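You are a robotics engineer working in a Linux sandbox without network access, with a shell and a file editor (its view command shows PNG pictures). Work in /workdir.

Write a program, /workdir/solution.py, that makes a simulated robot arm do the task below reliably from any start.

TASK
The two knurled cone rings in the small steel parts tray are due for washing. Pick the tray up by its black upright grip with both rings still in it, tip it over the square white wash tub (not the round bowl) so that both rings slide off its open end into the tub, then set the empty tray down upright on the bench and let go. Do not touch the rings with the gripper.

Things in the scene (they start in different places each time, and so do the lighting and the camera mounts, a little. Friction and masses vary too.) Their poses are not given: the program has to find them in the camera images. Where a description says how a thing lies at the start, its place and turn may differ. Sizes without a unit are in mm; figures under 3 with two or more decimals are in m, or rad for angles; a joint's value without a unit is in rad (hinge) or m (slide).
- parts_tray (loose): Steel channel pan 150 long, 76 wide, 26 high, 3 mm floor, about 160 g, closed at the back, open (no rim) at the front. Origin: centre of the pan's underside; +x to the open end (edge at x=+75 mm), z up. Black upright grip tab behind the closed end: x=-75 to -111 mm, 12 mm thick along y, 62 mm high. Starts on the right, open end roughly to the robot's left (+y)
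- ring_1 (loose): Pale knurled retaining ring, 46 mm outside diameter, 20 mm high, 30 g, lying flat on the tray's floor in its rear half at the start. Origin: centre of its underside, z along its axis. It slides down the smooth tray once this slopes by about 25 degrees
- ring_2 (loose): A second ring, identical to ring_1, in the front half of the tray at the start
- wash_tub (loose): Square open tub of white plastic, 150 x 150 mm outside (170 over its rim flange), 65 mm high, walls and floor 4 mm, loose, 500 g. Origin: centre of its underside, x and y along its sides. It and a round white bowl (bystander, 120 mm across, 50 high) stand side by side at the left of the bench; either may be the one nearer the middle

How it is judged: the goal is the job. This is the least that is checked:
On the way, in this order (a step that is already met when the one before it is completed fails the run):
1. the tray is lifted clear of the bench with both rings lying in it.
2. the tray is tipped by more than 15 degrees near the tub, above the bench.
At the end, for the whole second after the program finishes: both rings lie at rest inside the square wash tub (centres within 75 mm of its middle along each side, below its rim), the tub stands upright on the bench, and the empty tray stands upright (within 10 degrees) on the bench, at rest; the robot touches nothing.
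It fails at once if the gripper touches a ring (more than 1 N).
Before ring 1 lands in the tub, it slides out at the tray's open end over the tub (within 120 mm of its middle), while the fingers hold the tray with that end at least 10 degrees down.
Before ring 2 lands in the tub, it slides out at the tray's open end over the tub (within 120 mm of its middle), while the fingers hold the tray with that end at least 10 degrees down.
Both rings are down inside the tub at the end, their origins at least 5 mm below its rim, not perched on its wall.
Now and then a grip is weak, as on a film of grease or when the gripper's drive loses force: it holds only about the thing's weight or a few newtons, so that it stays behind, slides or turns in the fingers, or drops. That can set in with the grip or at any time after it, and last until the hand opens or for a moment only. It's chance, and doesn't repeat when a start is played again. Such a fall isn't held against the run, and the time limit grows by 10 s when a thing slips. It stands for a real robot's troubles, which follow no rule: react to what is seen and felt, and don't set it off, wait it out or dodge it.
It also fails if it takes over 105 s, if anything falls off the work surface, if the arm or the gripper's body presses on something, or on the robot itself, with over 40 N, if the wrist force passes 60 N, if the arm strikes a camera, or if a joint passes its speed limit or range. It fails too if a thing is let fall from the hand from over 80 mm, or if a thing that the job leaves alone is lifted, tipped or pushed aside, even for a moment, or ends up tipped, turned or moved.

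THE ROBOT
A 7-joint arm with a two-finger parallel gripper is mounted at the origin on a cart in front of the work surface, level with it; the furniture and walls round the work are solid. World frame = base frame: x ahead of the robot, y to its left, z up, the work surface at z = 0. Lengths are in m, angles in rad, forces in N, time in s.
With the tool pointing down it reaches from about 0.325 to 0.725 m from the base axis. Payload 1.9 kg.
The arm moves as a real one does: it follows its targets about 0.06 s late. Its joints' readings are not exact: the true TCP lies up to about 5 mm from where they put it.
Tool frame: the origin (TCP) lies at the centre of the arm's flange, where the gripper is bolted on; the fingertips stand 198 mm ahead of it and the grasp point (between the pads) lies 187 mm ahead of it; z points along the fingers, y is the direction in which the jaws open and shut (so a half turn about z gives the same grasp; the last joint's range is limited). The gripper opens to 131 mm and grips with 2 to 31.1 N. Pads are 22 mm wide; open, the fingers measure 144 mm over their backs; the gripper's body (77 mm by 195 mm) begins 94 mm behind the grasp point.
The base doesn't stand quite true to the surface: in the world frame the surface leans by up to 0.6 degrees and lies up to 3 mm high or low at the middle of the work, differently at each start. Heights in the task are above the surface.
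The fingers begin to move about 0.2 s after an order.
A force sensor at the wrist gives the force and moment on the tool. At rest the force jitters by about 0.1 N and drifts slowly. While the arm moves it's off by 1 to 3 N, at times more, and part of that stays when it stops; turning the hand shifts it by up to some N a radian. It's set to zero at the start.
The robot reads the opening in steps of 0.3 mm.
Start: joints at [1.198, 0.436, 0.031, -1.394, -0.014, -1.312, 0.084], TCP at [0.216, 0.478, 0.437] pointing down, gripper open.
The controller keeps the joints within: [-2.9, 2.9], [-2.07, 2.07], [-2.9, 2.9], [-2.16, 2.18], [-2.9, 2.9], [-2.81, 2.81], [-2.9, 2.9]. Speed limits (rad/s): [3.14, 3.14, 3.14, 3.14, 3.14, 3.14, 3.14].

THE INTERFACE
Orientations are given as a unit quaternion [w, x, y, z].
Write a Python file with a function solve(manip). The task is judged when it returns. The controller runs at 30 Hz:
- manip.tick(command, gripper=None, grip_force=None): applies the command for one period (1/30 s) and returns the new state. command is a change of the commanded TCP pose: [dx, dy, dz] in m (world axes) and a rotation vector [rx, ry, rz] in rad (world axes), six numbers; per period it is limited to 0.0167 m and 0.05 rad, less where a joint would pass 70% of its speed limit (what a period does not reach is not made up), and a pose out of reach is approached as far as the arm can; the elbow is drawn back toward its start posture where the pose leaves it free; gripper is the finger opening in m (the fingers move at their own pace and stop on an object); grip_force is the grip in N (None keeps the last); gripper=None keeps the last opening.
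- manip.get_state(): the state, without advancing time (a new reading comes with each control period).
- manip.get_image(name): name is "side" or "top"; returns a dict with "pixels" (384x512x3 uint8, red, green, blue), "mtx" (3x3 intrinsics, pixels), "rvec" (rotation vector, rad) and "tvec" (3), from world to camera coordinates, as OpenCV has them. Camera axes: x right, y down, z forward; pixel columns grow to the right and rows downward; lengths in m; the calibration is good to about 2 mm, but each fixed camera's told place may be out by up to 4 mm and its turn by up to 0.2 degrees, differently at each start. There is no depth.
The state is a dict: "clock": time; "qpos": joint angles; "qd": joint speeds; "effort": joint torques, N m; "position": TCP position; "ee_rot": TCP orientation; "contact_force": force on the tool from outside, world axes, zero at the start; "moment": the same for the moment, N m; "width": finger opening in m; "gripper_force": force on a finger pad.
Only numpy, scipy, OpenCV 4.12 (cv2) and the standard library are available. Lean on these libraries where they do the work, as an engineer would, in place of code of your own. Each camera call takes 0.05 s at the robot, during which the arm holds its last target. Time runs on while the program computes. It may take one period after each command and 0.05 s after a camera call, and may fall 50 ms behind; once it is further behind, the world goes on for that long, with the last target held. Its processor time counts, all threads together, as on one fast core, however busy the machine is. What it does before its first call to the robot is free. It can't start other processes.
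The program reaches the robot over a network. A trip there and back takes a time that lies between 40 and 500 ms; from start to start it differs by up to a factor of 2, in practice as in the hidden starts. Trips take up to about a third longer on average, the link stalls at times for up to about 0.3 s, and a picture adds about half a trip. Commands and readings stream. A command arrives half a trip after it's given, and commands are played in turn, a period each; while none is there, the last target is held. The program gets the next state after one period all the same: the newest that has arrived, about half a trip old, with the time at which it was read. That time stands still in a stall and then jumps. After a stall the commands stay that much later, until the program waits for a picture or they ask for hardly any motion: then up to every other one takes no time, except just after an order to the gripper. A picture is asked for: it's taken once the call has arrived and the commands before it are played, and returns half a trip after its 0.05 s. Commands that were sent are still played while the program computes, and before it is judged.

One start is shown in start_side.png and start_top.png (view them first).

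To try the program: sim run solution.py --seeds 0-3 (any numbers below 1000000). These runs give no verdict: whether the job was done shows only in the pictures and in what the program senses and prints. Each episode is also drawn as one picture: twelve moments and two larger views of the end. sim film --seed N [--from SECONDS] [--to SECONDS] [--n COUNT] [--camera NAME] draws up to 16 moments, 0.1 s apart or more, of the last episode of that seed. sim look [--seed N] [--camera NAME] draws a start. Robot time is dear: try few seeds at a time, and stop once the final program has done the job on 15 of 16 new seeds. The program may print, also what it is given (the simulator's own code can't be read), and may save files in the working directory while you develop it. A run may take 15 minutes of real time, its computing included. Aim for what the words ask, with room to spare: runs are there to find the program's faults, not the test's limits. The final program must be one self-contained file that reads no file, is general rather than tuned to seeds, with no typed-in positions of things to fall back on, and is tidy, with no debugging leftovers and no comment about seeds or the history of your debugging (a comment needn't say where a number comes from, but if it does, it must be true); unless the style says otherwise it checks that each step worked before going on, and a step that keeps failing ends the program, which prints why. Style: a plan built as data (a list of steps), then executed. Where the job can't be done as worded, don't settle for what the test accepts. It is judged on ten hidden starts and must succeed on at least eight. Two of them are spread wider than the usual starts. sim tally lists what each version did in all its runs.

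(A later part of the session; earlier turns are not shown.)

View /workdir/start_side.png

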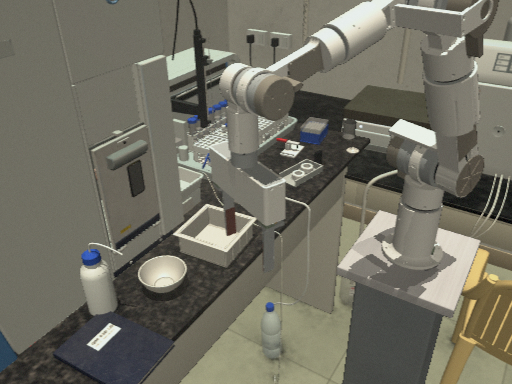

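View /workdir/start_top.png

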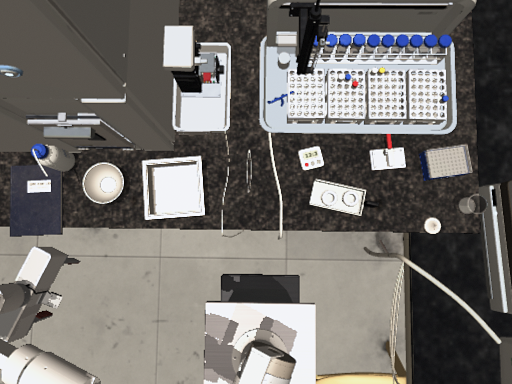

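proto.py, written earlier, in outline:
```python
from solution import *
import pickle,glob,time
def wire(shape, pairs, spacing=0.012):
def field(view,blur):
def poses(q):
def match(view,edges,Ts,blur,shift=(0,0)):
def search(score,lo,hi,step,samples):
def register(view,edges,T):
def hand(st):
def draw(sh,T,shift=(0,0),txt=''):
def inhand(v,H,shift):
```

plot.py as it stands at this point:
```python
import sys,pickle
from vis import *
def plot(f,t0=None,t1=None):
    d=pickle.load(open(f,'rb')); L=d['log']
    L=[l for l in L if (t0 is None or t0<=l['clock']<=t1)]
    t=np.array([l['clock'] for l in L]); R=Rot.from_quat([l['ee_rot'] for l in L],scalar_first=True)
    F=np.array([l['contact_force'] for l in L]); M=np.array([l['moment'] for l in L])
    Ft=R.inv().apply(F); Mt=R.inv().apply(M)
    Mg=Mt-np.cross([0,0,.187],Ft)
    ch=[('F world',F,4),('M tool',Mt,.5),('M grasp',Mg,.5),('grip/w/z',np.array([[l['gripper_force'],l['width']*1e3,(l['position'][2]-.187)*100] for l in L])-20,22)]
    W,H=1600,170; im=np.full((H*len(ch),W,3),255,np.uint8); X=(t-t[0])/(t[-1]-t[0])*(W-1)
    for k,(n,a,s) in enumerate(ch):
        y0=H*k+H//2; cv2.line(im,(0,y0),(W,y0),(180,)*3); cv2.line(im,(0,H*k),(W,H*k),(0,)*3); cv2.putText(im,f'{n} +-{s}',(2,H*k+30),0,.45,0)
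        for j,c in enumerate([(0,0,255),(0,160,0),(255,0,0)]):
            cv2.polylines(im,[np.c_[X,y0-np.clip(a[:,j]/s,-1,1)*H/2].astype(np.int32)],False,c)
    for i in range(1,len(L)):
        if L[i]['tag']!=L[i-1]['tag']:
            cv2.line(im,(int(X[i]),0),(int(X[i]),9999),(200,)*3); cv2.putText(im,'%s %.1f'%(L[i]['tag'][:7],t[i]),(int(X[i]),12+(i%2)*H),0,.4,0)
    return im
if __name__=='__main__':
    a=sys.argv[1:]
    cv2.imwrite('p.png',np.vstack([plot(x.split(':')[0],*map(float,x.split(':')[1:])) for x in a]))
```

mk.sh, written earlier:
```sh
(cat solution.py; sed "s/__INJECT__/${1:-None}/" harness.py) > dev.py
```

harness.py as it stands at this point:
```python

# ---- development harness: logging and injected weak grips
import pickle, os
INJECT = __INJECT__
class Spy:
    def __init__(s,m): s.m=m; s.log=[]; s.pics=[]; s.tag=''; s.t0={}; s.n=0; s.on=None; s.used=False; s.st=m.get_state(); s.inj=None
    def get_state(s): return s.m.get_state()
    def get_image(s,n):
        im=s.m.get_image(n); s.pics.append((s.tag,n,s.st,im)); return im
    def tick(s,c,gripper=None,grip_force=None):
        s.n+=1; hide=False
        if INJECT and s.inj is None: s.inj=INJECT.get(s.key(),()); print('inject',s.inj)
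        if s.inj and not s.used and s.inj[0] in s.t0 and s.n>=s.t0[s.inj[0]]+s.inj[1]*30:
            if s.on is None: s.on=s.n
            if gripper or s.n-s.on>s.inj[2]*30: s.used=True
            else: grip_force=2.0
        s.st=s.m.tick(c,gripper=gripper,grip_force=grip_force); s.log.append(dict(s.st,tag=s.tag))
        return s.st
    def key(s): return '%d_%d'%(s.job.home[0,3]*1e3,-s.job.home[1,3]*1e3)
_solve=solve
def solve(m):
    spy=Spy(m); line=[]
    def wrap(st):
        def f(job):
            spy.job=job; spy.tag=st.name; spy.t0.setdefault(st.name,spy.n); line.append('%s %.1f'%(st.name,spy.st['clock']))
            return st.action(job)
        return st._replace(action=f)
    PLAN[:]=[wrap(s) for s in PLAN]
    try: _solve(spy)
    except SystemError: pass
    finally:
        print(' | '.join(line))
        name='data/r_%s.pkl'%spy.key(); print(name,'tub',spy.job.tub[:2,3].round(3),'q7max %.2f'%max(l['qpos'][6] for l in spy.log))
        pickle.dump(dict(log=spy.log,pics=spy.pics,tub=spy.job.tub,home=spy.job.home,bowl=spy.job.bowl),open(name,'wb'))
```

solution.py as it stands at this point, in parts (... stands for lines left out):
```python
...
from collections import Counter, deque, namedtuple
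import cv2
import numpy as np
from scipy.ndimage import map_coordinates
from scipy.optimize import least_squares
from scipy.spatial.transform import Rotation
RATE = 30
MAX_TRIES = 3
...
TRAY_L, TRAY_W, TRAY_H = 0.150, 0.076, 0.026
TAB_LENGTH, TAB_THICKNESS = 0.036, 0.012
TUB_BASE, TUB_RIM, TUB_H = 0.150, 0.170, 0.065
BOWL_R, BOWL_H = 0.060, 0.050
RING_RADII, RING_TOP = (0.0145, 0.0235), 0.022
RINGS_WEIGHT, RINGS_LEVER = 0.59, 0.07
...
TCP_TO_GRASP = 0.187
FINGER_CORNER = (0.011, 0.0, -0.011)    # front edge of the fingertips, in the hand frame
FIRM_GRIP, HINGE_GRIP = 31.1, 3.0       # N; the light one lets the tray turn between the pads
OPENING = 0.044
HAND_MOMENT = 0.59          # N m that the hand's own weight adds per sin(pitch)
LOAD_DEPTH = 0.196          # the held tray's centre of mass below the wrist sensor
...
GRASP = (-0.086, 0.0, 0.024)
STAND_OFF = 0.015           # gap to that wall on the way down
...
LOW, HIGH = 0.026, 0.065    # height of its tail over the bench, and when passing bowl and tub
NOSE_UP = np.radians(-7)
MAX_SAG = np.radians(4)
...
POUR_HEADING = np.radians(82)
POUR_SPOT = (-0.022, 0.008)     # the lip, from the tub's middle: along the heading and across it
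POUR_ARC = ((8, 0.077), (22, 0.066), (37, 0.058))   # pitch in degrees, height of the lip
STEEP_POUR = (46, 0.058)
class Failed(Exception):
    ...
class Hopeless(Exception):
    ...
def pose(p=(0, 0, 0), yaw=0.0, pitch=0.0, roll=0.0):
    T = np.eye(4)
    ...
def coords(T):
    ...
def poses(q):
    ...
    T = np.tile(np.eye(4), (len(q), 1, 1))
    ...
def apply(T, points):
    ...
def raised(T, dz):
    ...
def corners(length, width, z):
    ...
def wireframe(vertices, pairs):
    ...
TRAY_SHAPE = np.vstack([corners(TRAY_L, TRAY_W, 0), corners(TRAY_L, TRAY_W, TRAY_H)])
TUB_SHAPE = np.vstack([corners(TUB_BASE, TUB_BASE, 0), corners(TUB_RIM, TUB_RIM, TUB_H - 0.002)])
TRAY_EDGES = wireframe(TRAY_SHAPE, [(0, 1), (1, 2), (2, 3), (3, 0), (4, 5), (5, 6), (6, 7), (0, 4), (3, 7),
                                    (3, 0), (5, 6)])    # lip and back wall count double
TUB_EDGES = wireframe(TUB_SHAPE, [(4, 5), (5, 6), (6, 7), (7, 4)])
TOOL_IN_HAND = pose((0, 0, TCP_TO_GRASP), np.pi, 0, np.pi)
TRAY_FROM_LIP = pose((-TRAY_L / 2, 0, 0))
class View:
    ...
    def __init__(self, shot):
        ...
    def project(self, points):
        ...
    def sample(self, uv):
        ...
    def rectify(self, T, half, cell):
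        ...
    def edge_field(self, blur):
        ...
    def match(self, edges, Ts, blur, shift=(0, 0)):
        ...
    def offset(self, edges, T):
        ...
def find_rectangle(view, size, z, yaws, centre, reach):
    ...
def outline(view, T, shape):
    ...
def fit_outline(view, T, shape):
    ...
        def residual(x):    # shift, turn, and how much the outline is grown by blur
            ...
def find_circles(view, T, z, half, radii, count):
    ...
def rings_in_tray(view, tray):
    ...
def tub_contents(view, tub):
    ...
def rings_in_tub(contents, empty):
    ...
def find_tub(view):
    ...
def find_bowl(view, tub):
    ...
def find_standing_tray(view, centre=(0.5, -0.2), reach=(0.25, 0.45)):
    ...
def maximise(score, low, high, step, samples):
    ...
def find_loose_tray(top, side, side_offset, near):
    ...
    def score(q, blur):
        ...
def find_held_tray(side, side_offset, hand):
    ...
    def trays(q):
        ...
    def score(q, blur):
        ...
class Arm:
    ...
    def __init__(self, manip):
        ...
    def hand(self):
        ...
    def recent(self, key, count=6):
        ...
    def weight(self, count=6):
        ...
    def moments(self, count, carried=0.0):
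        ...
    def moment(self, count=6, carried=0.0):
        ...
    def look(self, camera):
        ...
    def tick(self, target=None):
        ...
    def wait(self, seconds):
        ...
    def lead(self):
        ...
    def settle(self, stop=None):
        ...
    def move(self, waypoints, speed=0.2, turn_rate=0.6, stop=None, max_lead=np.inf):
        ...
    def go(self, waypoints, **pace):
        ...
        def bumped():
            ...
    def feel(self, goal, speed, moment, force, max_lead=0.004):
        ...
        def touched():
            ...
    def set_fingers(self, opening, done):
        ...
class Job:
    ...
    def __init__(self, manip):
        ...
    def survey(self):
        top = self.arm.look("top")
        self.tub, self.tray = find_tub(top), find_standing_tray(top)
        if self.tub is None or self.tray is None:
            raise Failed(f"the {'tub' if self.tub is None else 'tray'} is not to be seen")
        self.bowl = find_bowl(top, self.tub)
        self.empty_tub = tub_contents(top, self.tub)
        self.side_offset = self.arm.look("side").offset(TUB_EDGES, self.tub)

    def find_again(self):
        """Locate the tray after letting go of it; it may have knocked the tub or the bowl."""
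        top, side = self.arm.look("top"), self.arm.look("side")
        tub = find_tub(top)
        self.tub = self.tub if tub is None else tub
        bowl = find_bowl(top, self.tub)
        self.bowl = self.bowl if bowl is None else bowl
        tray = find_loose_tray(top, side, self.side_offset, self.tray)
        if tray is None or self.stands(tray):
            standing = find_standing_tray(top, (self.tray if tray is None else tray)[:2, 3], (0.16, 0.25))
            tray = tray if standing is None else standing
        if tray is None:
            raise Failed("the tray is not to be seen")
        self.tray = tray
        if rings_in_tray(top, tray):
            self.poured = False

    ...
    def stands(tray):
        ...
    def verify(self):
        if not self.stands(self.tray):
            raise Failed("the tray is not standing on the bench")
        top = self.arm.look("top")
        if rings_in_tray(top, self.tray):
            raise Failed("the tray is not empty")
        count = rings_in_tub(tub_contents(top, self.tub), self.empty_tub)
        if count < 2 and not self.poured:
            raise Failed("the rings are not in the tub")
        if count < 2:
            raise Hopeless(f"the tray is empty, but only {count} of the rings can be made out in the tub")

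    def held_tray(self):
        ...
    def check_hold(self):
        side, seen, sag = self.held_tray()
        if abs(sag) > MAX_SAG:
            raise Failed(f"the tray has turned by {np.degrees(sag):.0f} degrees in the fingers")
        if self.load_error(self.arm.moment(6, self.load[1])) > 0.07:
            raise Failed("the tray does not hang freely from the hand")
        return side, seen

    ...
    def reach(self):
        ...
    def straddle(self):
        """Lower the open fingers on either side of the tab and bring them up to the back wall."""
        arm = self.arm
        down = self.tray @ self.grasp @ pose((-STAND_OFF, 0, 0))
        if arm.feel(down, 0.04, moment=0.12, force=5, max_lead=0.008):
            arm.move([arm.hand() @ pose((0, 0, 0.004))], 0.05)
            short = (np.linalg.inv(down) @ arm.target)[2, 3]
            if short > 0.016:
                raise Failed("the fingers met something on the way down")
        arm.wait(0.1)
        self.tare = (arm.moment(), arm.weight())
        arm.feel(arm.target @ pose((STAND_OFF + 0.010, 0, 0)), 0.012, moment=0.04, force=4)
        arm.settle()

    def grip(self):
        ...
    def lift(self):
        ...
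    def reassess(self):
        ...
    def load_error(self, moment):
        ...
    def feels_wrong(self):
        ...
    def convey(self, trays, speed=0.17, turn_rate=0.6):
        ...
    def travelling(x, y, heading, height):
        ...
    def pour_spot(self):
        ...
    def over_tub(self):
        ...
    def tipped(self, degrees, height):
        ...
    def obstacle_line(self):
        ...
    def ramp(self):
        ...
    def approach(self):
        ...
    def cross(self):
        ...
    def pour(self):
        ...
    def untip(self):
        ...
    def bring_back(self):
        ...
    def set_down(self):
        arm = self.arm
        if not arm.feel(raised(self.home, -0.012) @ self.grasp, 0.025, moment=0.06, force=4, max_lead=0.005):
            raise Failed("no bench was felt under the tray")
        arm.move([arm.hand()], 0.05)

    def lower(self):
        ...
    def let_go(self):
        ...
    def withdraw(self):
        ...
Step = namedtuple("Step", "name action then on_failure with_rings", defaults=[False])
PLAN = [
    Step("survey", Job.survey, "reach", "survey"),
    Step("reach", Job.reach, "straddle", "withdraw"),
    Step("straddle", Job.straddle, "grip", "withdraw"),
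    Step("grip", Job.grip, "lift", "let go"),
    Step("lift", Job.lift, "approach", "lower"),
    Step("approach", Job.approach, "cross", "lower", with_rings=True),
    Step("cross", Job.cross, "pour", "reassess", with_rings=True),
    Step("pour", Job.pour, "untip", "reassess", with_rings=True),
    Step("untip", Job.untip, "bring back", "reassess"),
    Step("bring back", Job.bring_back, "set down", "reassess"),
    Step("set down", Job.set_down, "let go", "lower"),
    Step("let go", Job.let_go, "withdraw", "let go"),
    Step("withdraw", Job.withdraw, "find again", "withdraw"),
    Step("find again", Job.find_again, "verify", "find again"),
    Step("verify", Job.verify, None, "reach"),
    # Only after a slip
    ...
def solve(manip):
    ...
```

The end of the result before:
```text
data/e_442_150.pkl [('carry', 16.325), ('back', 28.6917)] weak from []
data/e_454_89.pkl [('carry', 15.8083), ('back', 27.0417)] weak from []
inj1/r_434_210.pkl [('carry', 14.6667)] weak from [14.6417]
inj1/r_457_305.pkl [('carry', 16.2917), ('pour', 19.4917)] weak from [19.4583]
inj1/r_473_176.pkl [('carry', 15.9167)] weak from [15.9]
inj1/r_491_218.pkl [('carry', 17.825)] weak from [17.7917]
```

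```bash
cd /workdir; python3 - <<'E'
s=open('solution.py').read()
def rep(a,b):
    global s
    assert s.count(a)==1,a
    s=s.replace(a,b)
rep('''        if rings_in_tray(top, tray):
            self.poured = False
''','''        self.poured = not rings_in_tray(top, tray)
''')
rep('''        top = self.arm.look("top")
        if rings_in_tray(top, self.tray):
            raise Failed("the tray is not empty")
        count = rings_in_tub(tub_contents(top, self.tub), self.empty_tub)
        if count < 2 and not self.poured:
            raise Failed("the rings are not in the tub")
''','''        if not self.poured:
            raise Failed("the tray is not empty")
        count = rings_in_tub(tub_contents(self.arm.look("top"), self.tub), self.empty_tub)
''')
rep('''on the way down")
''','''on the way down")
            self.grasp = raised(self.grasp, short)
''')
s=s.replace('poured','emptied')
open('solution.py','w').write(s)
h=open('harness.py').read()
h=h.replace("            else: grip_force=2.0\n","            else: grip_force=2.0; hide=len(s.inj)>3\n")
h=h.replace("        return s.st\n","        return dict(s.st,gripper_force=31.0) if hide else s.st\n")
h=h.replace("if gripper or s.n","if (gripper and s.st['width']>.02) or s.n")
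h=h.replace("    def key(s): return '%d_%d'%(s.job.home[0,3]*1e3,-s.job.home[1,3]*1e3)","    def key(s): return s.name")
h=h.replace("if INJECT and s.inj is None:","if INJECT and s.inj is None and s.tag=='reach':")
h=h.replace("            return st.action(job)","""            if st.name=='reach' and not hasattr(spy,'name'): spy.name='%d_%d'%(job.tray[0,3]*1e3,-job.tray[1,3]*1e3)
            st.action(job)
            if st.name=='find again': print('  found',(coords(job.tray)[:3]*1e3).round(),np.degrees(coords(job.tray)[3:]).round(),job.emptied)
            if st.name=='lift': print('  load',np.round(job.load,3),'offs',job.side_offset,job.hand_offset)""")
h=h.replace("_solve=solve","""_ht=Job.held_tray; SAGS=[]
def ht(j):
    r=_ht(j); SAGS.append('%s:%.1f/%.2f/%d'%(j.arm.manip.tag,np.degrees(r[2]),j.load_error(j.arm.moment(6,j.load[1])),rings_in_tray(r[0],r[1]))); return r
Job.held_tray=ht
_solve=solve""")
h=h.replace("        print(' | '.join(line))","        print(' | '.join(line)); print(' '.join(SAGS))")
open('harness.py','w').write(h)
E
rm data/r_*; sh mk.sh; sim run dev.py --seeds 7,9,13,23 || for s in 7 9 13 23; do sim run dev.py --seeds $s; done
```

```text
seed 7: ran (45.37 s, 0.68 s of it while the program computed)
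  peaks (forces smoothed over 0.04 s; joint_speed as a share of its limit): {'wrist_N': 9.47, 'joint_speed': 0.27}
  printed:
      load [0.127 2.316] offs [ 0.5 -2. ] [-1.   0.5]
      found [466. -88.   0.] [97.  0.  0.] True
    done: both rings are in the tub and the empty tray stands on the bench
    survey 0.3 | reach 0.3 | straddle 6.5 | grip 13.7 | lift 14.6 | approach 16.4 | cross 18.6 | pour 22.1 | untip 27.6 | bring back 30.6 | set down 34.9 | let go 38.8 | withdraw 39.7 | find again 41.8 | verify 41.8
    lift:-0.6/0.00/2 approach:-0.6/0.02/2 cross:-0.5/0.01/2 pour:0.3/-0.01/2 pour:2.2/-0.04/0 untip:0.7/0.00/0 bring back:0.6/0.00/0
    data/r_463_92.pkl tub [0.474 0.436] q7max 2.59
seed 9: ran (41.8 s, 0.63 s of it while the program computed)
  peaks (forces smoothed over 0.04 s; joint_speed as a share of its limit): {'wrist_N': 7.32, 'joint_speed': 0.27}
  printed:
      load [0.146 1.863] offs [0.5 3.5] [-0.5  3. ]
      found [ 502. -261.    0.] [99.  0.  0.] True
    done: both rings are in the tub and the empty tray stands on the bench
    survey 0.3 | reach 0.3 | straddle 5.1 | grip 10.7 | lift 11.4 | approach 13.7 | cross 17.5 | pour 19.6 | untip 26.1 | bring back 29.2 | set down 33.3 | let go 35.8 | withdraw 36.6 | find again 38.9 | verify 38.9
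    lift:-0.8/0.00/2 approach:0.7/0.00/2 cross:1.0/0.00/2 pour:0.8/-0.02/2 pour:2.3/-0.10/1 pour:3.3/-0.11/0 untip:2.2/0.00/0 bring back:0.9/0.01/0
    data/r_497_264.pkl tub [0.447 0.244] q7max 2.52
seed 13: ran (42.64 s, 0.56 s of it while the program computed)
  peaks (forces smoothed over 0.04 s; joint_speed as a share of its limit): {'wrist_N': 3.44, 'joint_speed': 0.3}
  printed:
      load [0.147 2.234] offs [ 2.5 -0.5] [0.5 1. ]
      found [558. -80.   0.] [73.  0.  0.] True
    done: both rings are in the tub and the empty tray stands on the bench
    survey 0.3 | reach 0.3 | straddle 5.0 | grip 11.4 | lift 12.2 | approach 14.0 | cross 16.5 | pour 21.2 | untip 25.0 | bring back 29.2 | set down 33.2 | let go 36.2 | withdraw 36.9 | find again 39.9 | verify 39.9
    lift:-1.2/0.00/2 approach:-0.5/0.00/2 cross:-0.1/0.00/2 cross:0.3/0.01/2 pour:2.7/-0.05/0 untip:1.0/0.02/0 untip:1.0/0.01/0 bring back:1.0/0.00/0
    data/r_552_81.pkl tub [0.471 0.446] q7max 2.60
seed 23: ran (39.95 s, 0.67 s of it while the program computed)
  peaks (forces smoothed over 0.04 s; joint_speed as a share of its limit): {'wrist_N': 9.46, 'joint_speed': 0.25}
  printed:
      load [0.138 1.717] offs [0.5 0.5] [-0.5  0. ]
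      found [ 539. -139.    0.] [106.   0.   0.] True
    done: both rings are in the tub and the empty tray stands on the bench
    survey 0.3 | reach 0.3 | straddle 6.1 | grip 13.0 | lift 13.8 | approach 15.2 | cross 18.0 | pour 20.7 | untip 24.2 | bring back 26.9 | set down 31.2 | let go 34.3 | withdraw 35.0 | find again 37.1 | verify 37.1
    lift:0.1/0.00/1 approach:0.6/0.00/2 cross:-0.2/0.00/2 pour:2.4/-0.10/0 untip:0.1/0.01/0 bring back:1.4/0.01/0
    data/r_537_143.pkl tub [0.451 0.359] q7max 2.57
seed 7 drawn, picture: /workdir/pics/film_16_7.png
seed 9 drawn, picture: /workdir/pics/film_16_9.png
seed 13 drawn, picture: /workdir/pics/film_16_13.png
seed 23 drawn, picture: /workdir/pics/film_16_23.png
4 run
```

```bash
cd /workdir; cat > ends.py <<'E'
import sys,pickle
from solution import *
rows=[]
def crop(sh,c,w,h,txt=''):
    u=np.round(View(sh).project(c)); im=cv2.getRectSubPix(sh['pixels'][...,::-1].copy(),(w+1,h+1),tuple(map(float,u)))[:h,:w]
    im=cv2.resize(im,None,fx=2.5,fy=2.5,interpolation=cv2.INTER_CUBIC); cv2.putText(im,txt,(3,13),0,.45,(0,255,255)); return im
for f in sys.argv[1:]:
    d=pickle.load(open(f,'rb')); P=d['pics']; tops=[p[3] for p in P if p[1]=='top']; pour=[p[3] for p in P if p[0]=='pour'] or [P[1][3]]
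    rows.append(np.hstack([crop(tops[0],[.48,.04,0],350,100,f),crop(tops[-1],[.48,.04,0],350,100),crop(pour[-1],d['tub'][:3,3]+[0,-.04,.08],80,100)]))
    t0=find_tub(View(tops[0])); a,b=[tub_contents(View(t),d['tub']) for t in tops[-2:]]
    L=d['log']; F=np.array([l['contact_force'] for l in L]); i=np.linalg.norm(F,axis=1).argmax()
    b0=find_bowl(View(tops[0]),t0)
    print(f,'tub moved',((d['tub']-t0)[:2,3]*1e3).round(1),'bowl',((d['bowl']-b0)[:2]*1e3).round(1),'change at end',(np.abs(a-b)>.04).sum(),'peak',F[i].round(1),L[i]['tag'],L[i]['clock'])
cv2.imwrite('m.png',np.vstack(rows))
E
python3 ends.py data/r_*
```

View /workdir/m.png

```text
data/r_463_92.pkl tub moved [-0.   0.1] bowl [-0.   0.1] change at end 0 peak [-2.4  0.1  9.8] set down 38.225
data/r_497_264.pkl tub moved [-0.  0.] bowl [-0.  0.] change at end 0 peak [-7.  -1.8 -4.7] lift 12.4083
data/r_537_143.pkl tub moved [-0.2  0.3] bowl [-0.2  0.3] change at end 0 peak [-2.6  0.   9.8] set down 33.5833
data/r_552_81.pkl tub moved [0.  0.1] bowl [0.  0.1] change at end 0 peak [ 0.2 -3.7 -2.4] cross 17.925
```

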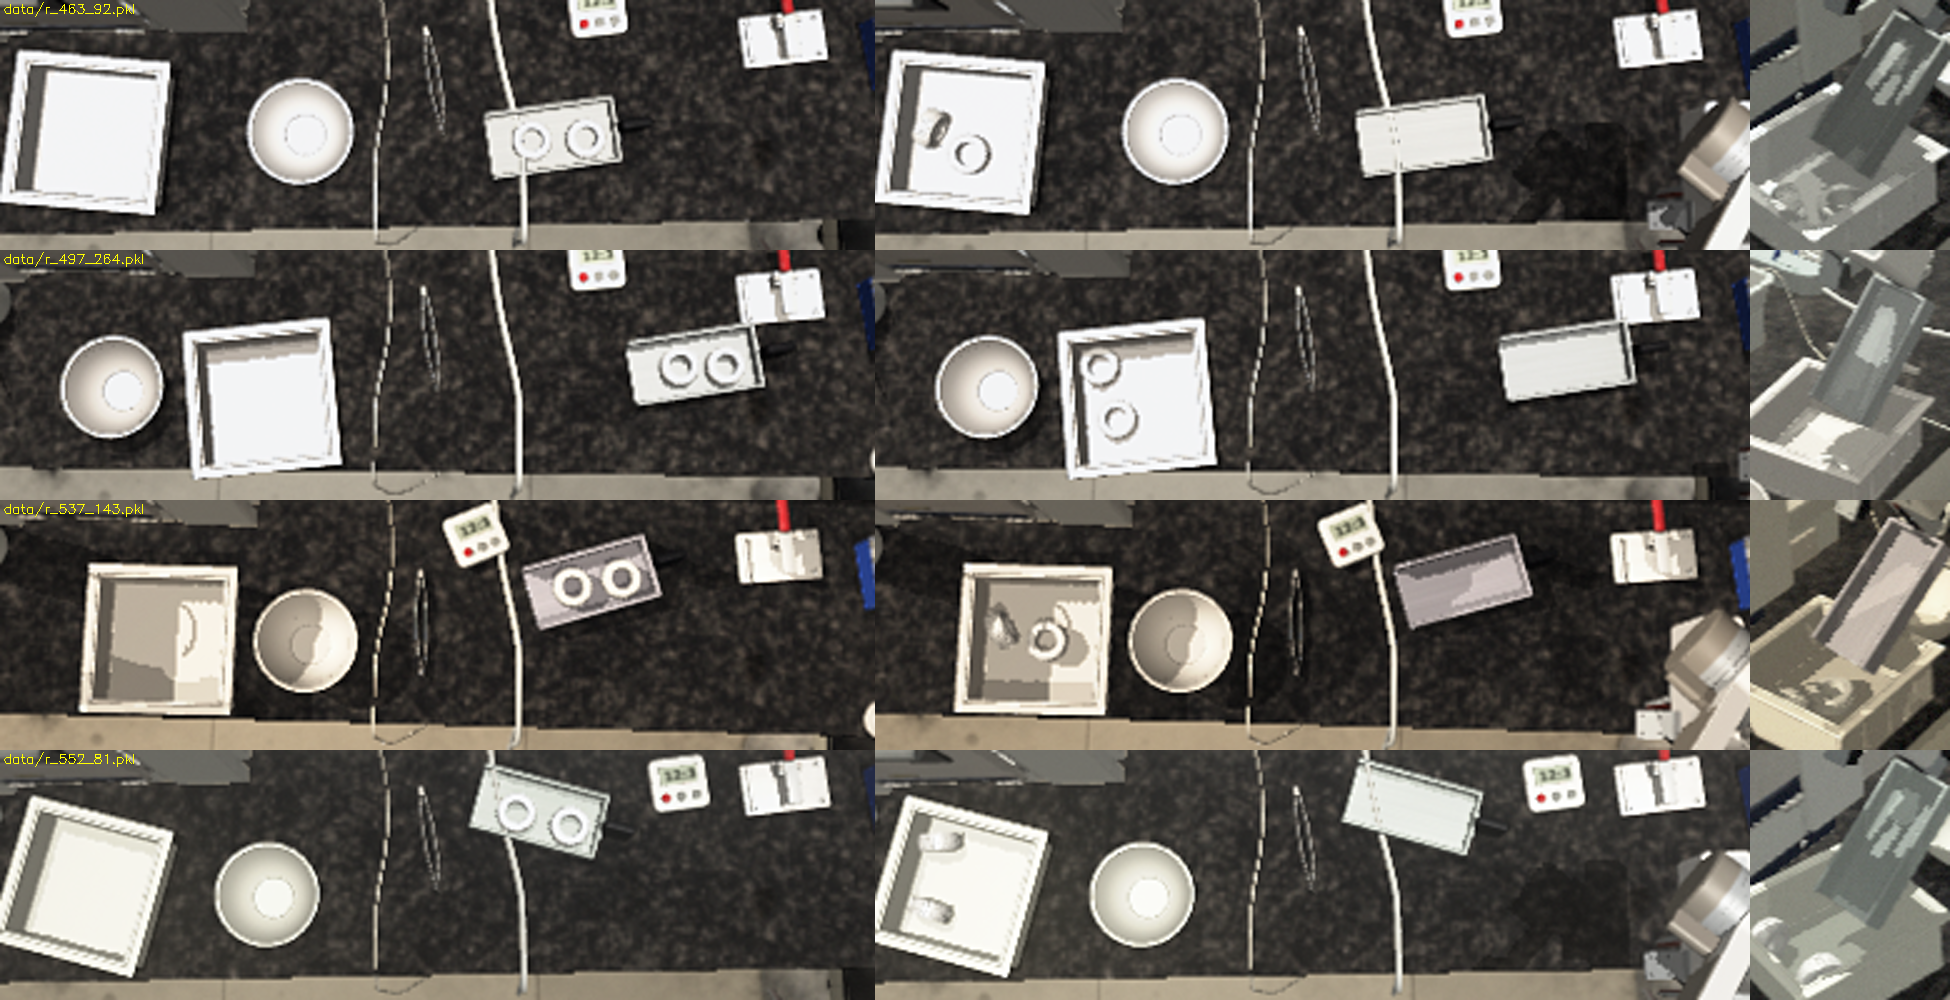

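```bash
cd /workdir; mkdir -p nom1; cp data/r_* nom1/; cat > a.py <<'E'
import pickle,glob
from solution import *
from proto import hand
for f in sorted(glob.glob('nom1/r_*')+glob.glob('inj1/r_*')):
    d=pickle.load(open(f,'rb')); off=np.zeros(2); o=[]
    for tag,n,st,sh in d['pics']:
        if n!='side' or tag in('survey','find again'): continue
        v=View(sh); H=hand(st)
        if tag=='grip': off=v.offset(TRAY_EDGES,H@np.linalg.inv(pose(GRASP))); continue
        T=find_held_tray(v,off,H); o.append('%s(%d):%.2f'%(tag[:5],np.degrees(coords(T)[4]),find_circles(v,T,RING_TOP,(.06,.016),RING_RADII,1)[0][0]))
    print(f,*o)
E
python3 a.py
python3 - <<'E'
s=open('solution.py').read()
def rep(a,b):
    global s
    assert s.count(a)==1,a
    s=s.replace(a,b)
rep("if abs(sag) > MAX_SAG:","if abs(sag) > MAX_SAG + 0.1 * max(0, coords(self.tray)[4]):")
rep("0.025, moment=0.06, force=4, max_lead=0.005)","0.02, moment=0.06, force=4)")
open('solution.py','w').write(s)
h=open('harness.py').read()
h=h.replace("INJECT.get(s.key(),())","INJECT[min(INJECT,key=lambda k:sum(abs(int(a)-int(b)) for a,b in zip(k.split('_'),s.key().split('_'))))]")
open('harness.py','w').write(h)
E
rm data/r_*; sh mk.sh "{'473_176':('grip',0,99,1),'434_210':('pour',1.3,99,1),'457_305':('cross',1.0,0.25,1),'491_218':('cross',1.3,99,1)}"; sim run dev.py --seeds 2-5; python3 ends.py data/r_*
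```

View /workdir/m.png

```text
inj1/r_434_210.pkl lower(5):0.83
inj1/r_457_305.pkl lower(15):0.79
inj1/r_473_176.pkl lower(18):0.67
inj1/r_491_218.pkl lower(0):0.71
nom1/r_463_92.pkl lift(-7):0.79 appro(-7):0.83 cross(-7):0.79 pour(7):0.77 pour(39):0.22 untip(-6):0.32 bring(0):0.31
nom1/r_497_264.pkl lift(-7):0.62 appro(-6):0.77 cross(-5):0.79 pour(10):0.78 pour(39):0.43 pour(49):0.27 untip(-4):0.28 bring(0):0.31
nom1/r_537_143.pkl lift(-6):0.45 appro(-6):0.58 cross(-7):0.62 pour(39):0.26 untip(-6):0.31 bring(1):0.30
nom1/r_552_81.pkl lift(-8):0.72 appro(-7):0.78 cross(-7):0.80 cross(-6):0.75 pour(39):0.22 untip(-5):0.24 untip(-6):0.25 bring(0):0.19
seed 2: ran (61.0 s, 1.14 s of it while the program computed)
  peaks (forces smoothed over 0.04 s; joint_speed as a share of its limit): {'wrist_N': 3.74, 'joint_speed': 0.31}
  printed:
    inject ('grip', 0, 99, 1)
    14.8 s, lift: the tray has turned by 16 degrees in the fingers
      found [ 478. -173.    0.] [82.  0.  0.] False
    20.9 s, verify: the tray is not empty
      load [0.149 2.095] offs [-0.5  0. ] [-2.5  2. ]
      found [ 478. -173.    0.] [82.  0.  0.] True
    done: both rings are in the tub and the empty tray stands on the bench
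    survey 0.3 | reach 0.3 | straddle 6.6 | grip 12.4 | lift 13.2 | lower 14.8 | let go 18.1 | withdraw 18.9 | find again 20.9 | verify 20.9 | reach 20.9 | straddle 23.6 | grip 29.0 | lift 29.8 | approach 31.5 | cross 37.0 | pour 40.4 | untip 44.2 | bring back 47.1 | set down 51.5 | let go 55.3 | withdraw 56.2 | find again 58.1 | verify 58.1
    lift:15.9/0.00/2 lift:-0.5/0.00/1 approach:0.3/0.00/1 approach:0.0/0.01/2 approach:0.1/0.01/1 cross:-0.5/0.02/2 pour:2.1/-0.09/0 untip:1.5/0.01/0 bring back:1.0/0.00/0
    data/r_473_176.pkl tub [0.471 0.42 ] q7max 2.59
seed 3: ran (39.87 s, 0.72 s of it while the program computed)
  peaks (forces smoothed over 0.04 s; joint_speed as a share of its limit): {'wrist_N': 27.88, 'joint_speed': 0.31}
  printed:
    inject ('pour', 1.3, 99, 1)
      load [0.122 2.074] offs [-0.5 -0.5] [-0.5 -0.5]
    19.6 s, cross: the tray has turned by 11 degrees in the fingers
      load [0.13  1.866] offs [-0.5 -0.5] [-0.5 -0.5]
    25.6 s, pour: the tray has turned by 9 degrees in the fingers
    28.3 s, lift: the tray has not come up with the hand
      found [441. 121.   1.] [82.  4. -4.] True
    done: both rings are in the tub and the empty tray stands on the bench
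    survey 0.3 | reach 0.3 | straddle 6.2 | grip 12.2 | lift 13.0 | approach 14.5 | cross 17.4 | reassess 19.6 | lift 19.6 | approach 21.4 | cross 21.4 | pour 22.8 | reassess 25.6 | lift 25.6 | lower 28.3 | let go 33.3 | withdraw 34.0 | find again 37.0 | verify 37.0
    lift:-0.7/0.00/2 approach:-0.1/0.00/2 cross:10.9/0.00/2 reassess:11.0/0.00/2 lift:-0.5/0.00/2 cross:0.2/0.00/2 pour:9.0/0.16/0 reassess:8.5/0.16/0
    data/r_434_210.pkl tub [0.468 0.27 ] q7max 2.08
seed 4: ran (49.47 s, 0.71 s of it while the program computed)
  peaks (forces smoothed over 0.04 s; joint_speed as a share of its limit): {'wrist_N': 5.15, 'joint_speed': 0.37}
  printed:
    inject ('cross', 1.0, 0.25, 1)
      load [0.181 2.324] offs [-0.5 -0.5] [-1.5  0.5]
    23.0 s, cross: the tray has turned by 9 degrees in the fingers
      load [0.189 2.171] offs [-0.5 -0.5] [-1.5  0.5]
      found [ 457. -298.    0.] [68.  0.  0.] True
    done: both rings are in the tub and the empty tray stands on the bench
    survey 0.3 | reach 0.3 | straddle 7.3 | grip 14.1 | lift 14.9 | approach 16.4 | cross 20.3 | reassess 23.0 | lift 23.0 | approach 25.0 | cross 25.0 | pour 26.2 | untip 29.7 | bring back 33.8 | set down 40.0 | let go 43.8 | withdraw 44.6 | find again 46.5 | verify 46.5
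    lift:0.4/0.00/2 approach:-0.4/0.01/2 cross:9.2/1.22/2 reassess:8.8/1.22/2 lift:-0.0/0.00/2 cross:0.8/0.01/2 pour:3.3/-0.06/0 untip:1.5/0.00/0 untip:1.8/0.01/0 bring back:1.6/0.01/0 bring back:2.5/0.02/0
    data/r_457_305.pkl tub [0.455 0.338] q7max 2.51
seed 5: ran (69.08 s, 0.93 s of it while the program computed)
  peaks (forces smoothed over 0.04 s; joint_speed as a share of its limit): {'wrist_N': 3.5, 'joint_speed': 0.32}
  printed:
    inject ('cross', 1.3, 99, 1)
      load [0.18  2.443] offs [ 0.5 -1.5] [-1.   0.5]
    21.8 s, cross: the tray has turned by 14 degrees in the fingers
    24.0 s, lift: the tray has not come up with the hand
      found [444. 180.  46.] [81. -1. -1.] False
    30.0 s, verify: the tray is not standing on the bench
      load [0.181 2.456] offs [ 0.5 -1.5] [ 0.  -1.5]
      found [ 492. -215.    0.] [67.  0.  0.] True
    done: both rings are in the tub and the empty tray stands on the bench
    survey 0.3 | reach 0.3 | straddle 6.9 | grip 13.7 | lift 14.5 | approach 16.2 | cross 19.0 | reassess 21.8 | lift 21.8 | lower 24.0 | let go 26.1 | withdraw 27.0 | find again 30.0 | verify 30.0 | reach 30.0 | straddle 33.6 | grip 40.7 | lift 41.5 | approach 43.2 | cross 43.2 | pour 45.1 | untip 48.8 | bring back 51.7 | set down 57.9 | let go 62.9 | withdraw 63.8 | find again 65.9 | verify 65.9
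    lift:-2.7/0.00/2 approach:-0.6/0.01/2 cross:13.8/0.26/2 reassess:13.4/0.26/2 lift:0.8/0.00/2 cross:0.3/0.01/2 pour:2.6/-0.09/0 untip:1.1/0.02/0 bring back:1.6/0.00/0 bring back:0.9/0.02/0
    data/r_491_218.pkl tub [0.464 0.372] q7max 2.56
seed 2 drawn, picture: /workdir/pics/film_20_2.png
seed 3 drawn, picture: /workdir/pics/film_20_3.png
seed 4 drawn, picture: /workdir/pics/film_20_4.png
seed 5 drawn, picture: /workdir/pics/film_20_5.png
4 run
data/r_434_210.pkl tub moved [ 5.4 23.6] bowl [-0.6  1.1] change at end 2 peak [-4.4 -5.5 27.4] let go 33.425
data/r_457_305.pkl tub moved [-0.   0.1] bowl [-0.   0.1] change at end 0 peak [3.3 5.2 1.8] reach 4.35
data/r_473_176.pkl tub moved [-0.   0.2] bowl [-0.   0.2] change at end 0 peak [-0.1 -4.2 -1.9] approach 34.7833
data/r_491_218.pkl tub moved [-0.  0.] bowl [3. 0.] change at end 0 peak [ 0.5 -3.7 -3.3] bring back 54.2667
```

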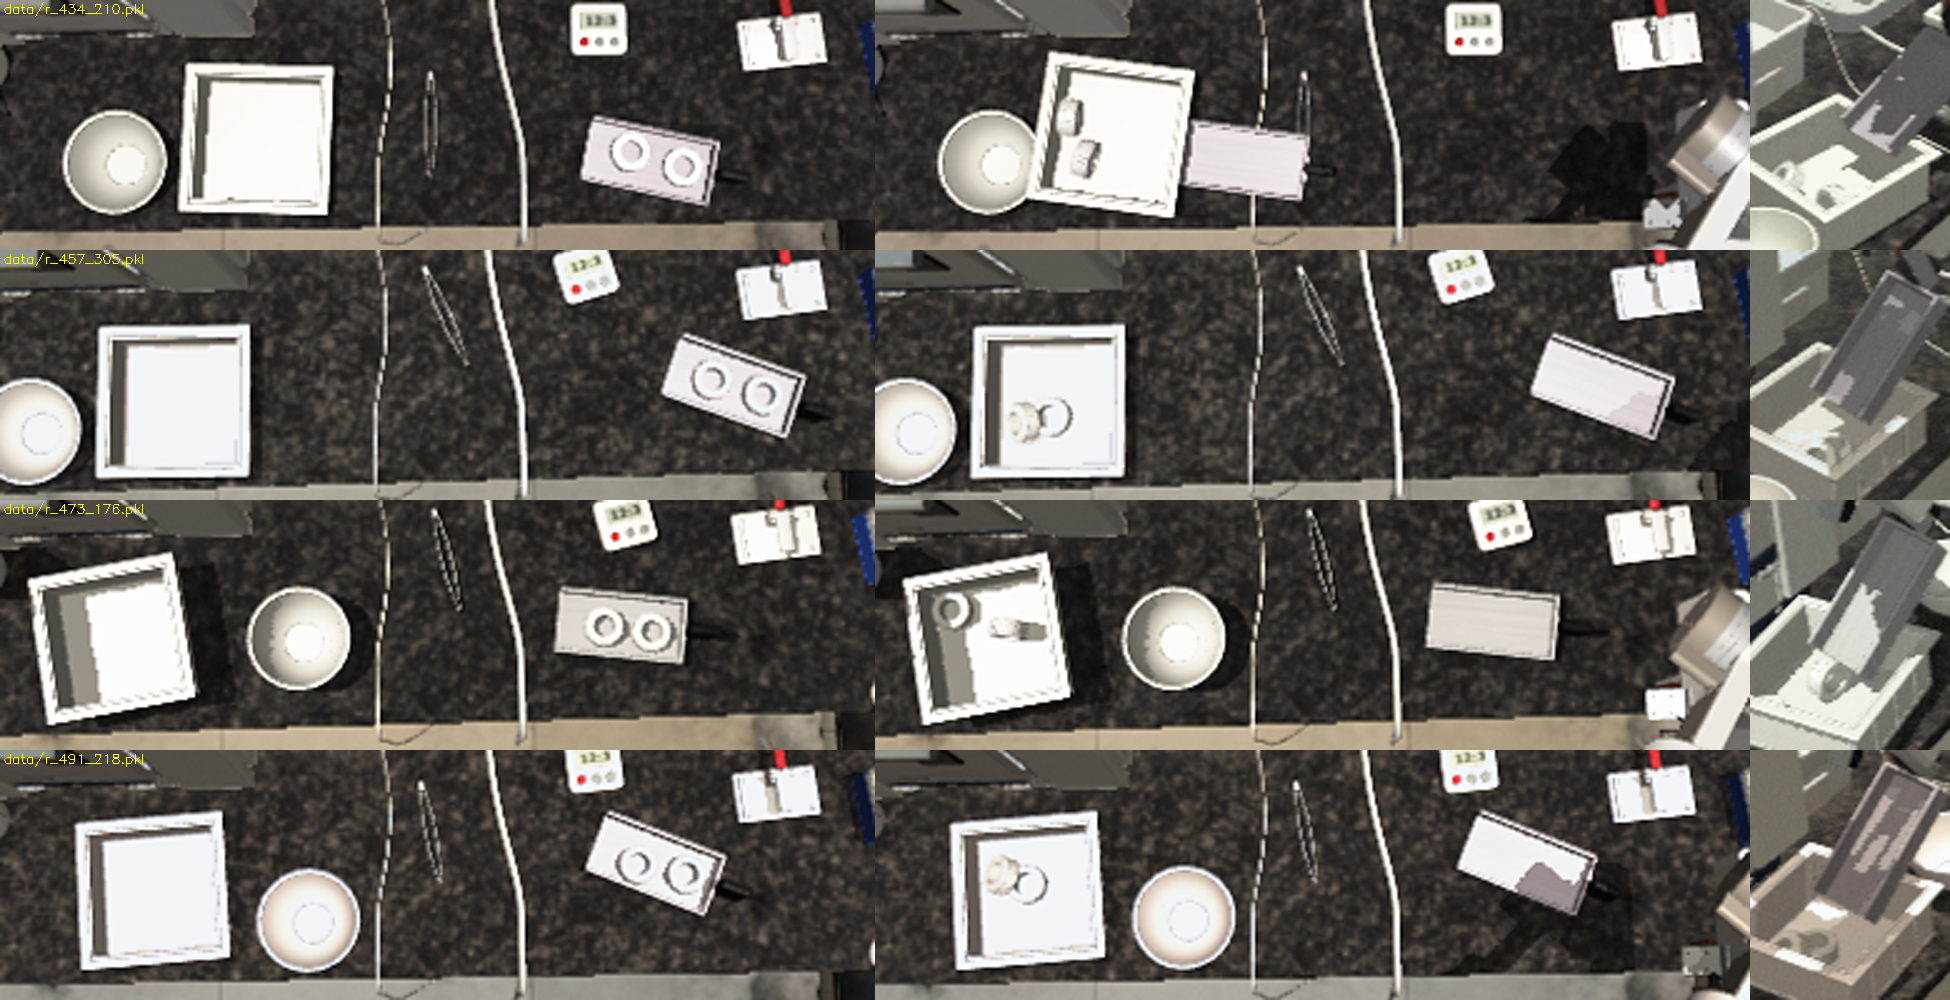

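```bash
cd /workdir; mkdir -p inj2; cp data/r_* inj2; python3 plot.py data/r_434_210.pkl:16:35 data/r_457_305.pkl:19:27; sim film --seed 3 --from 23.5 --to 34.5 --n 16 --camera side
```

View /workdir/p.png

```text
picture: /workdir/pics/part_0_3.png
```

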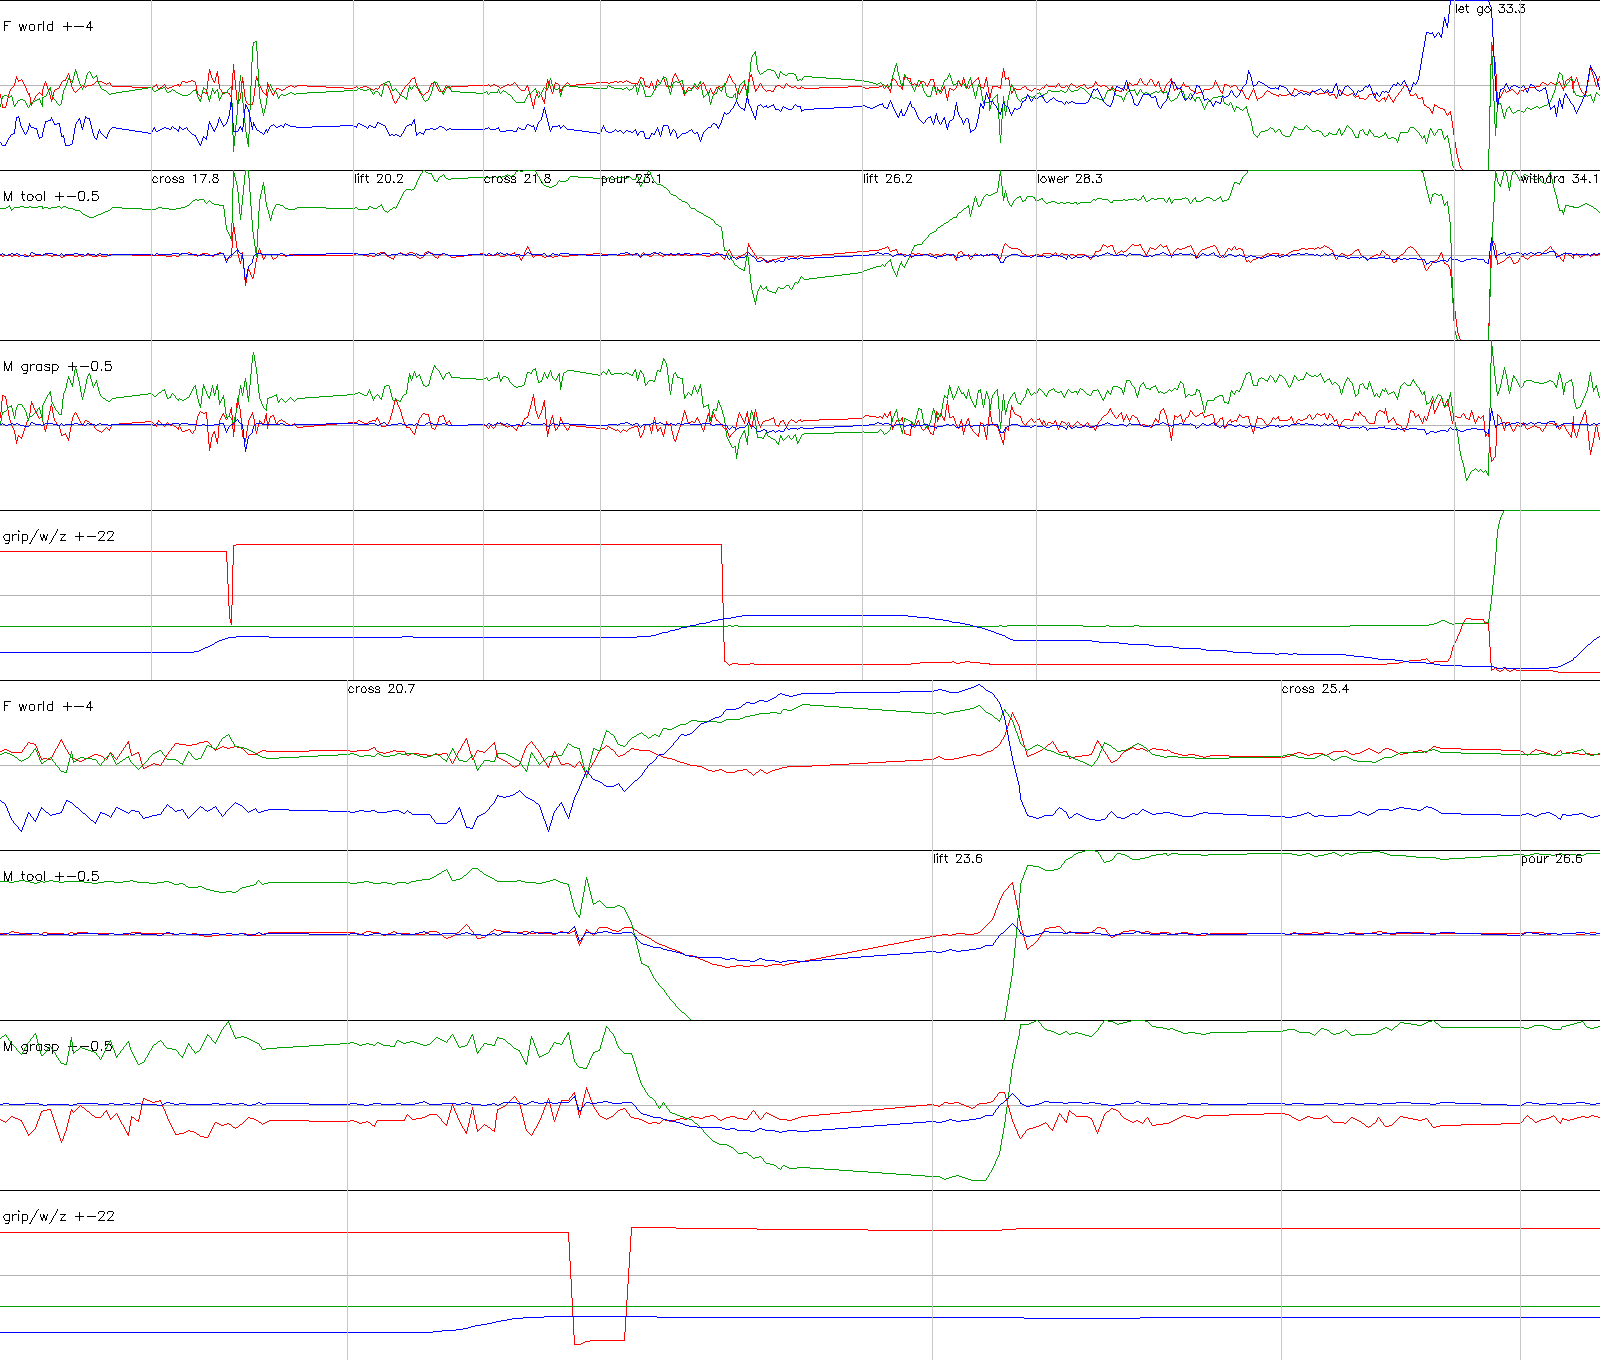

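View /workdir/pics/part_0_3.png

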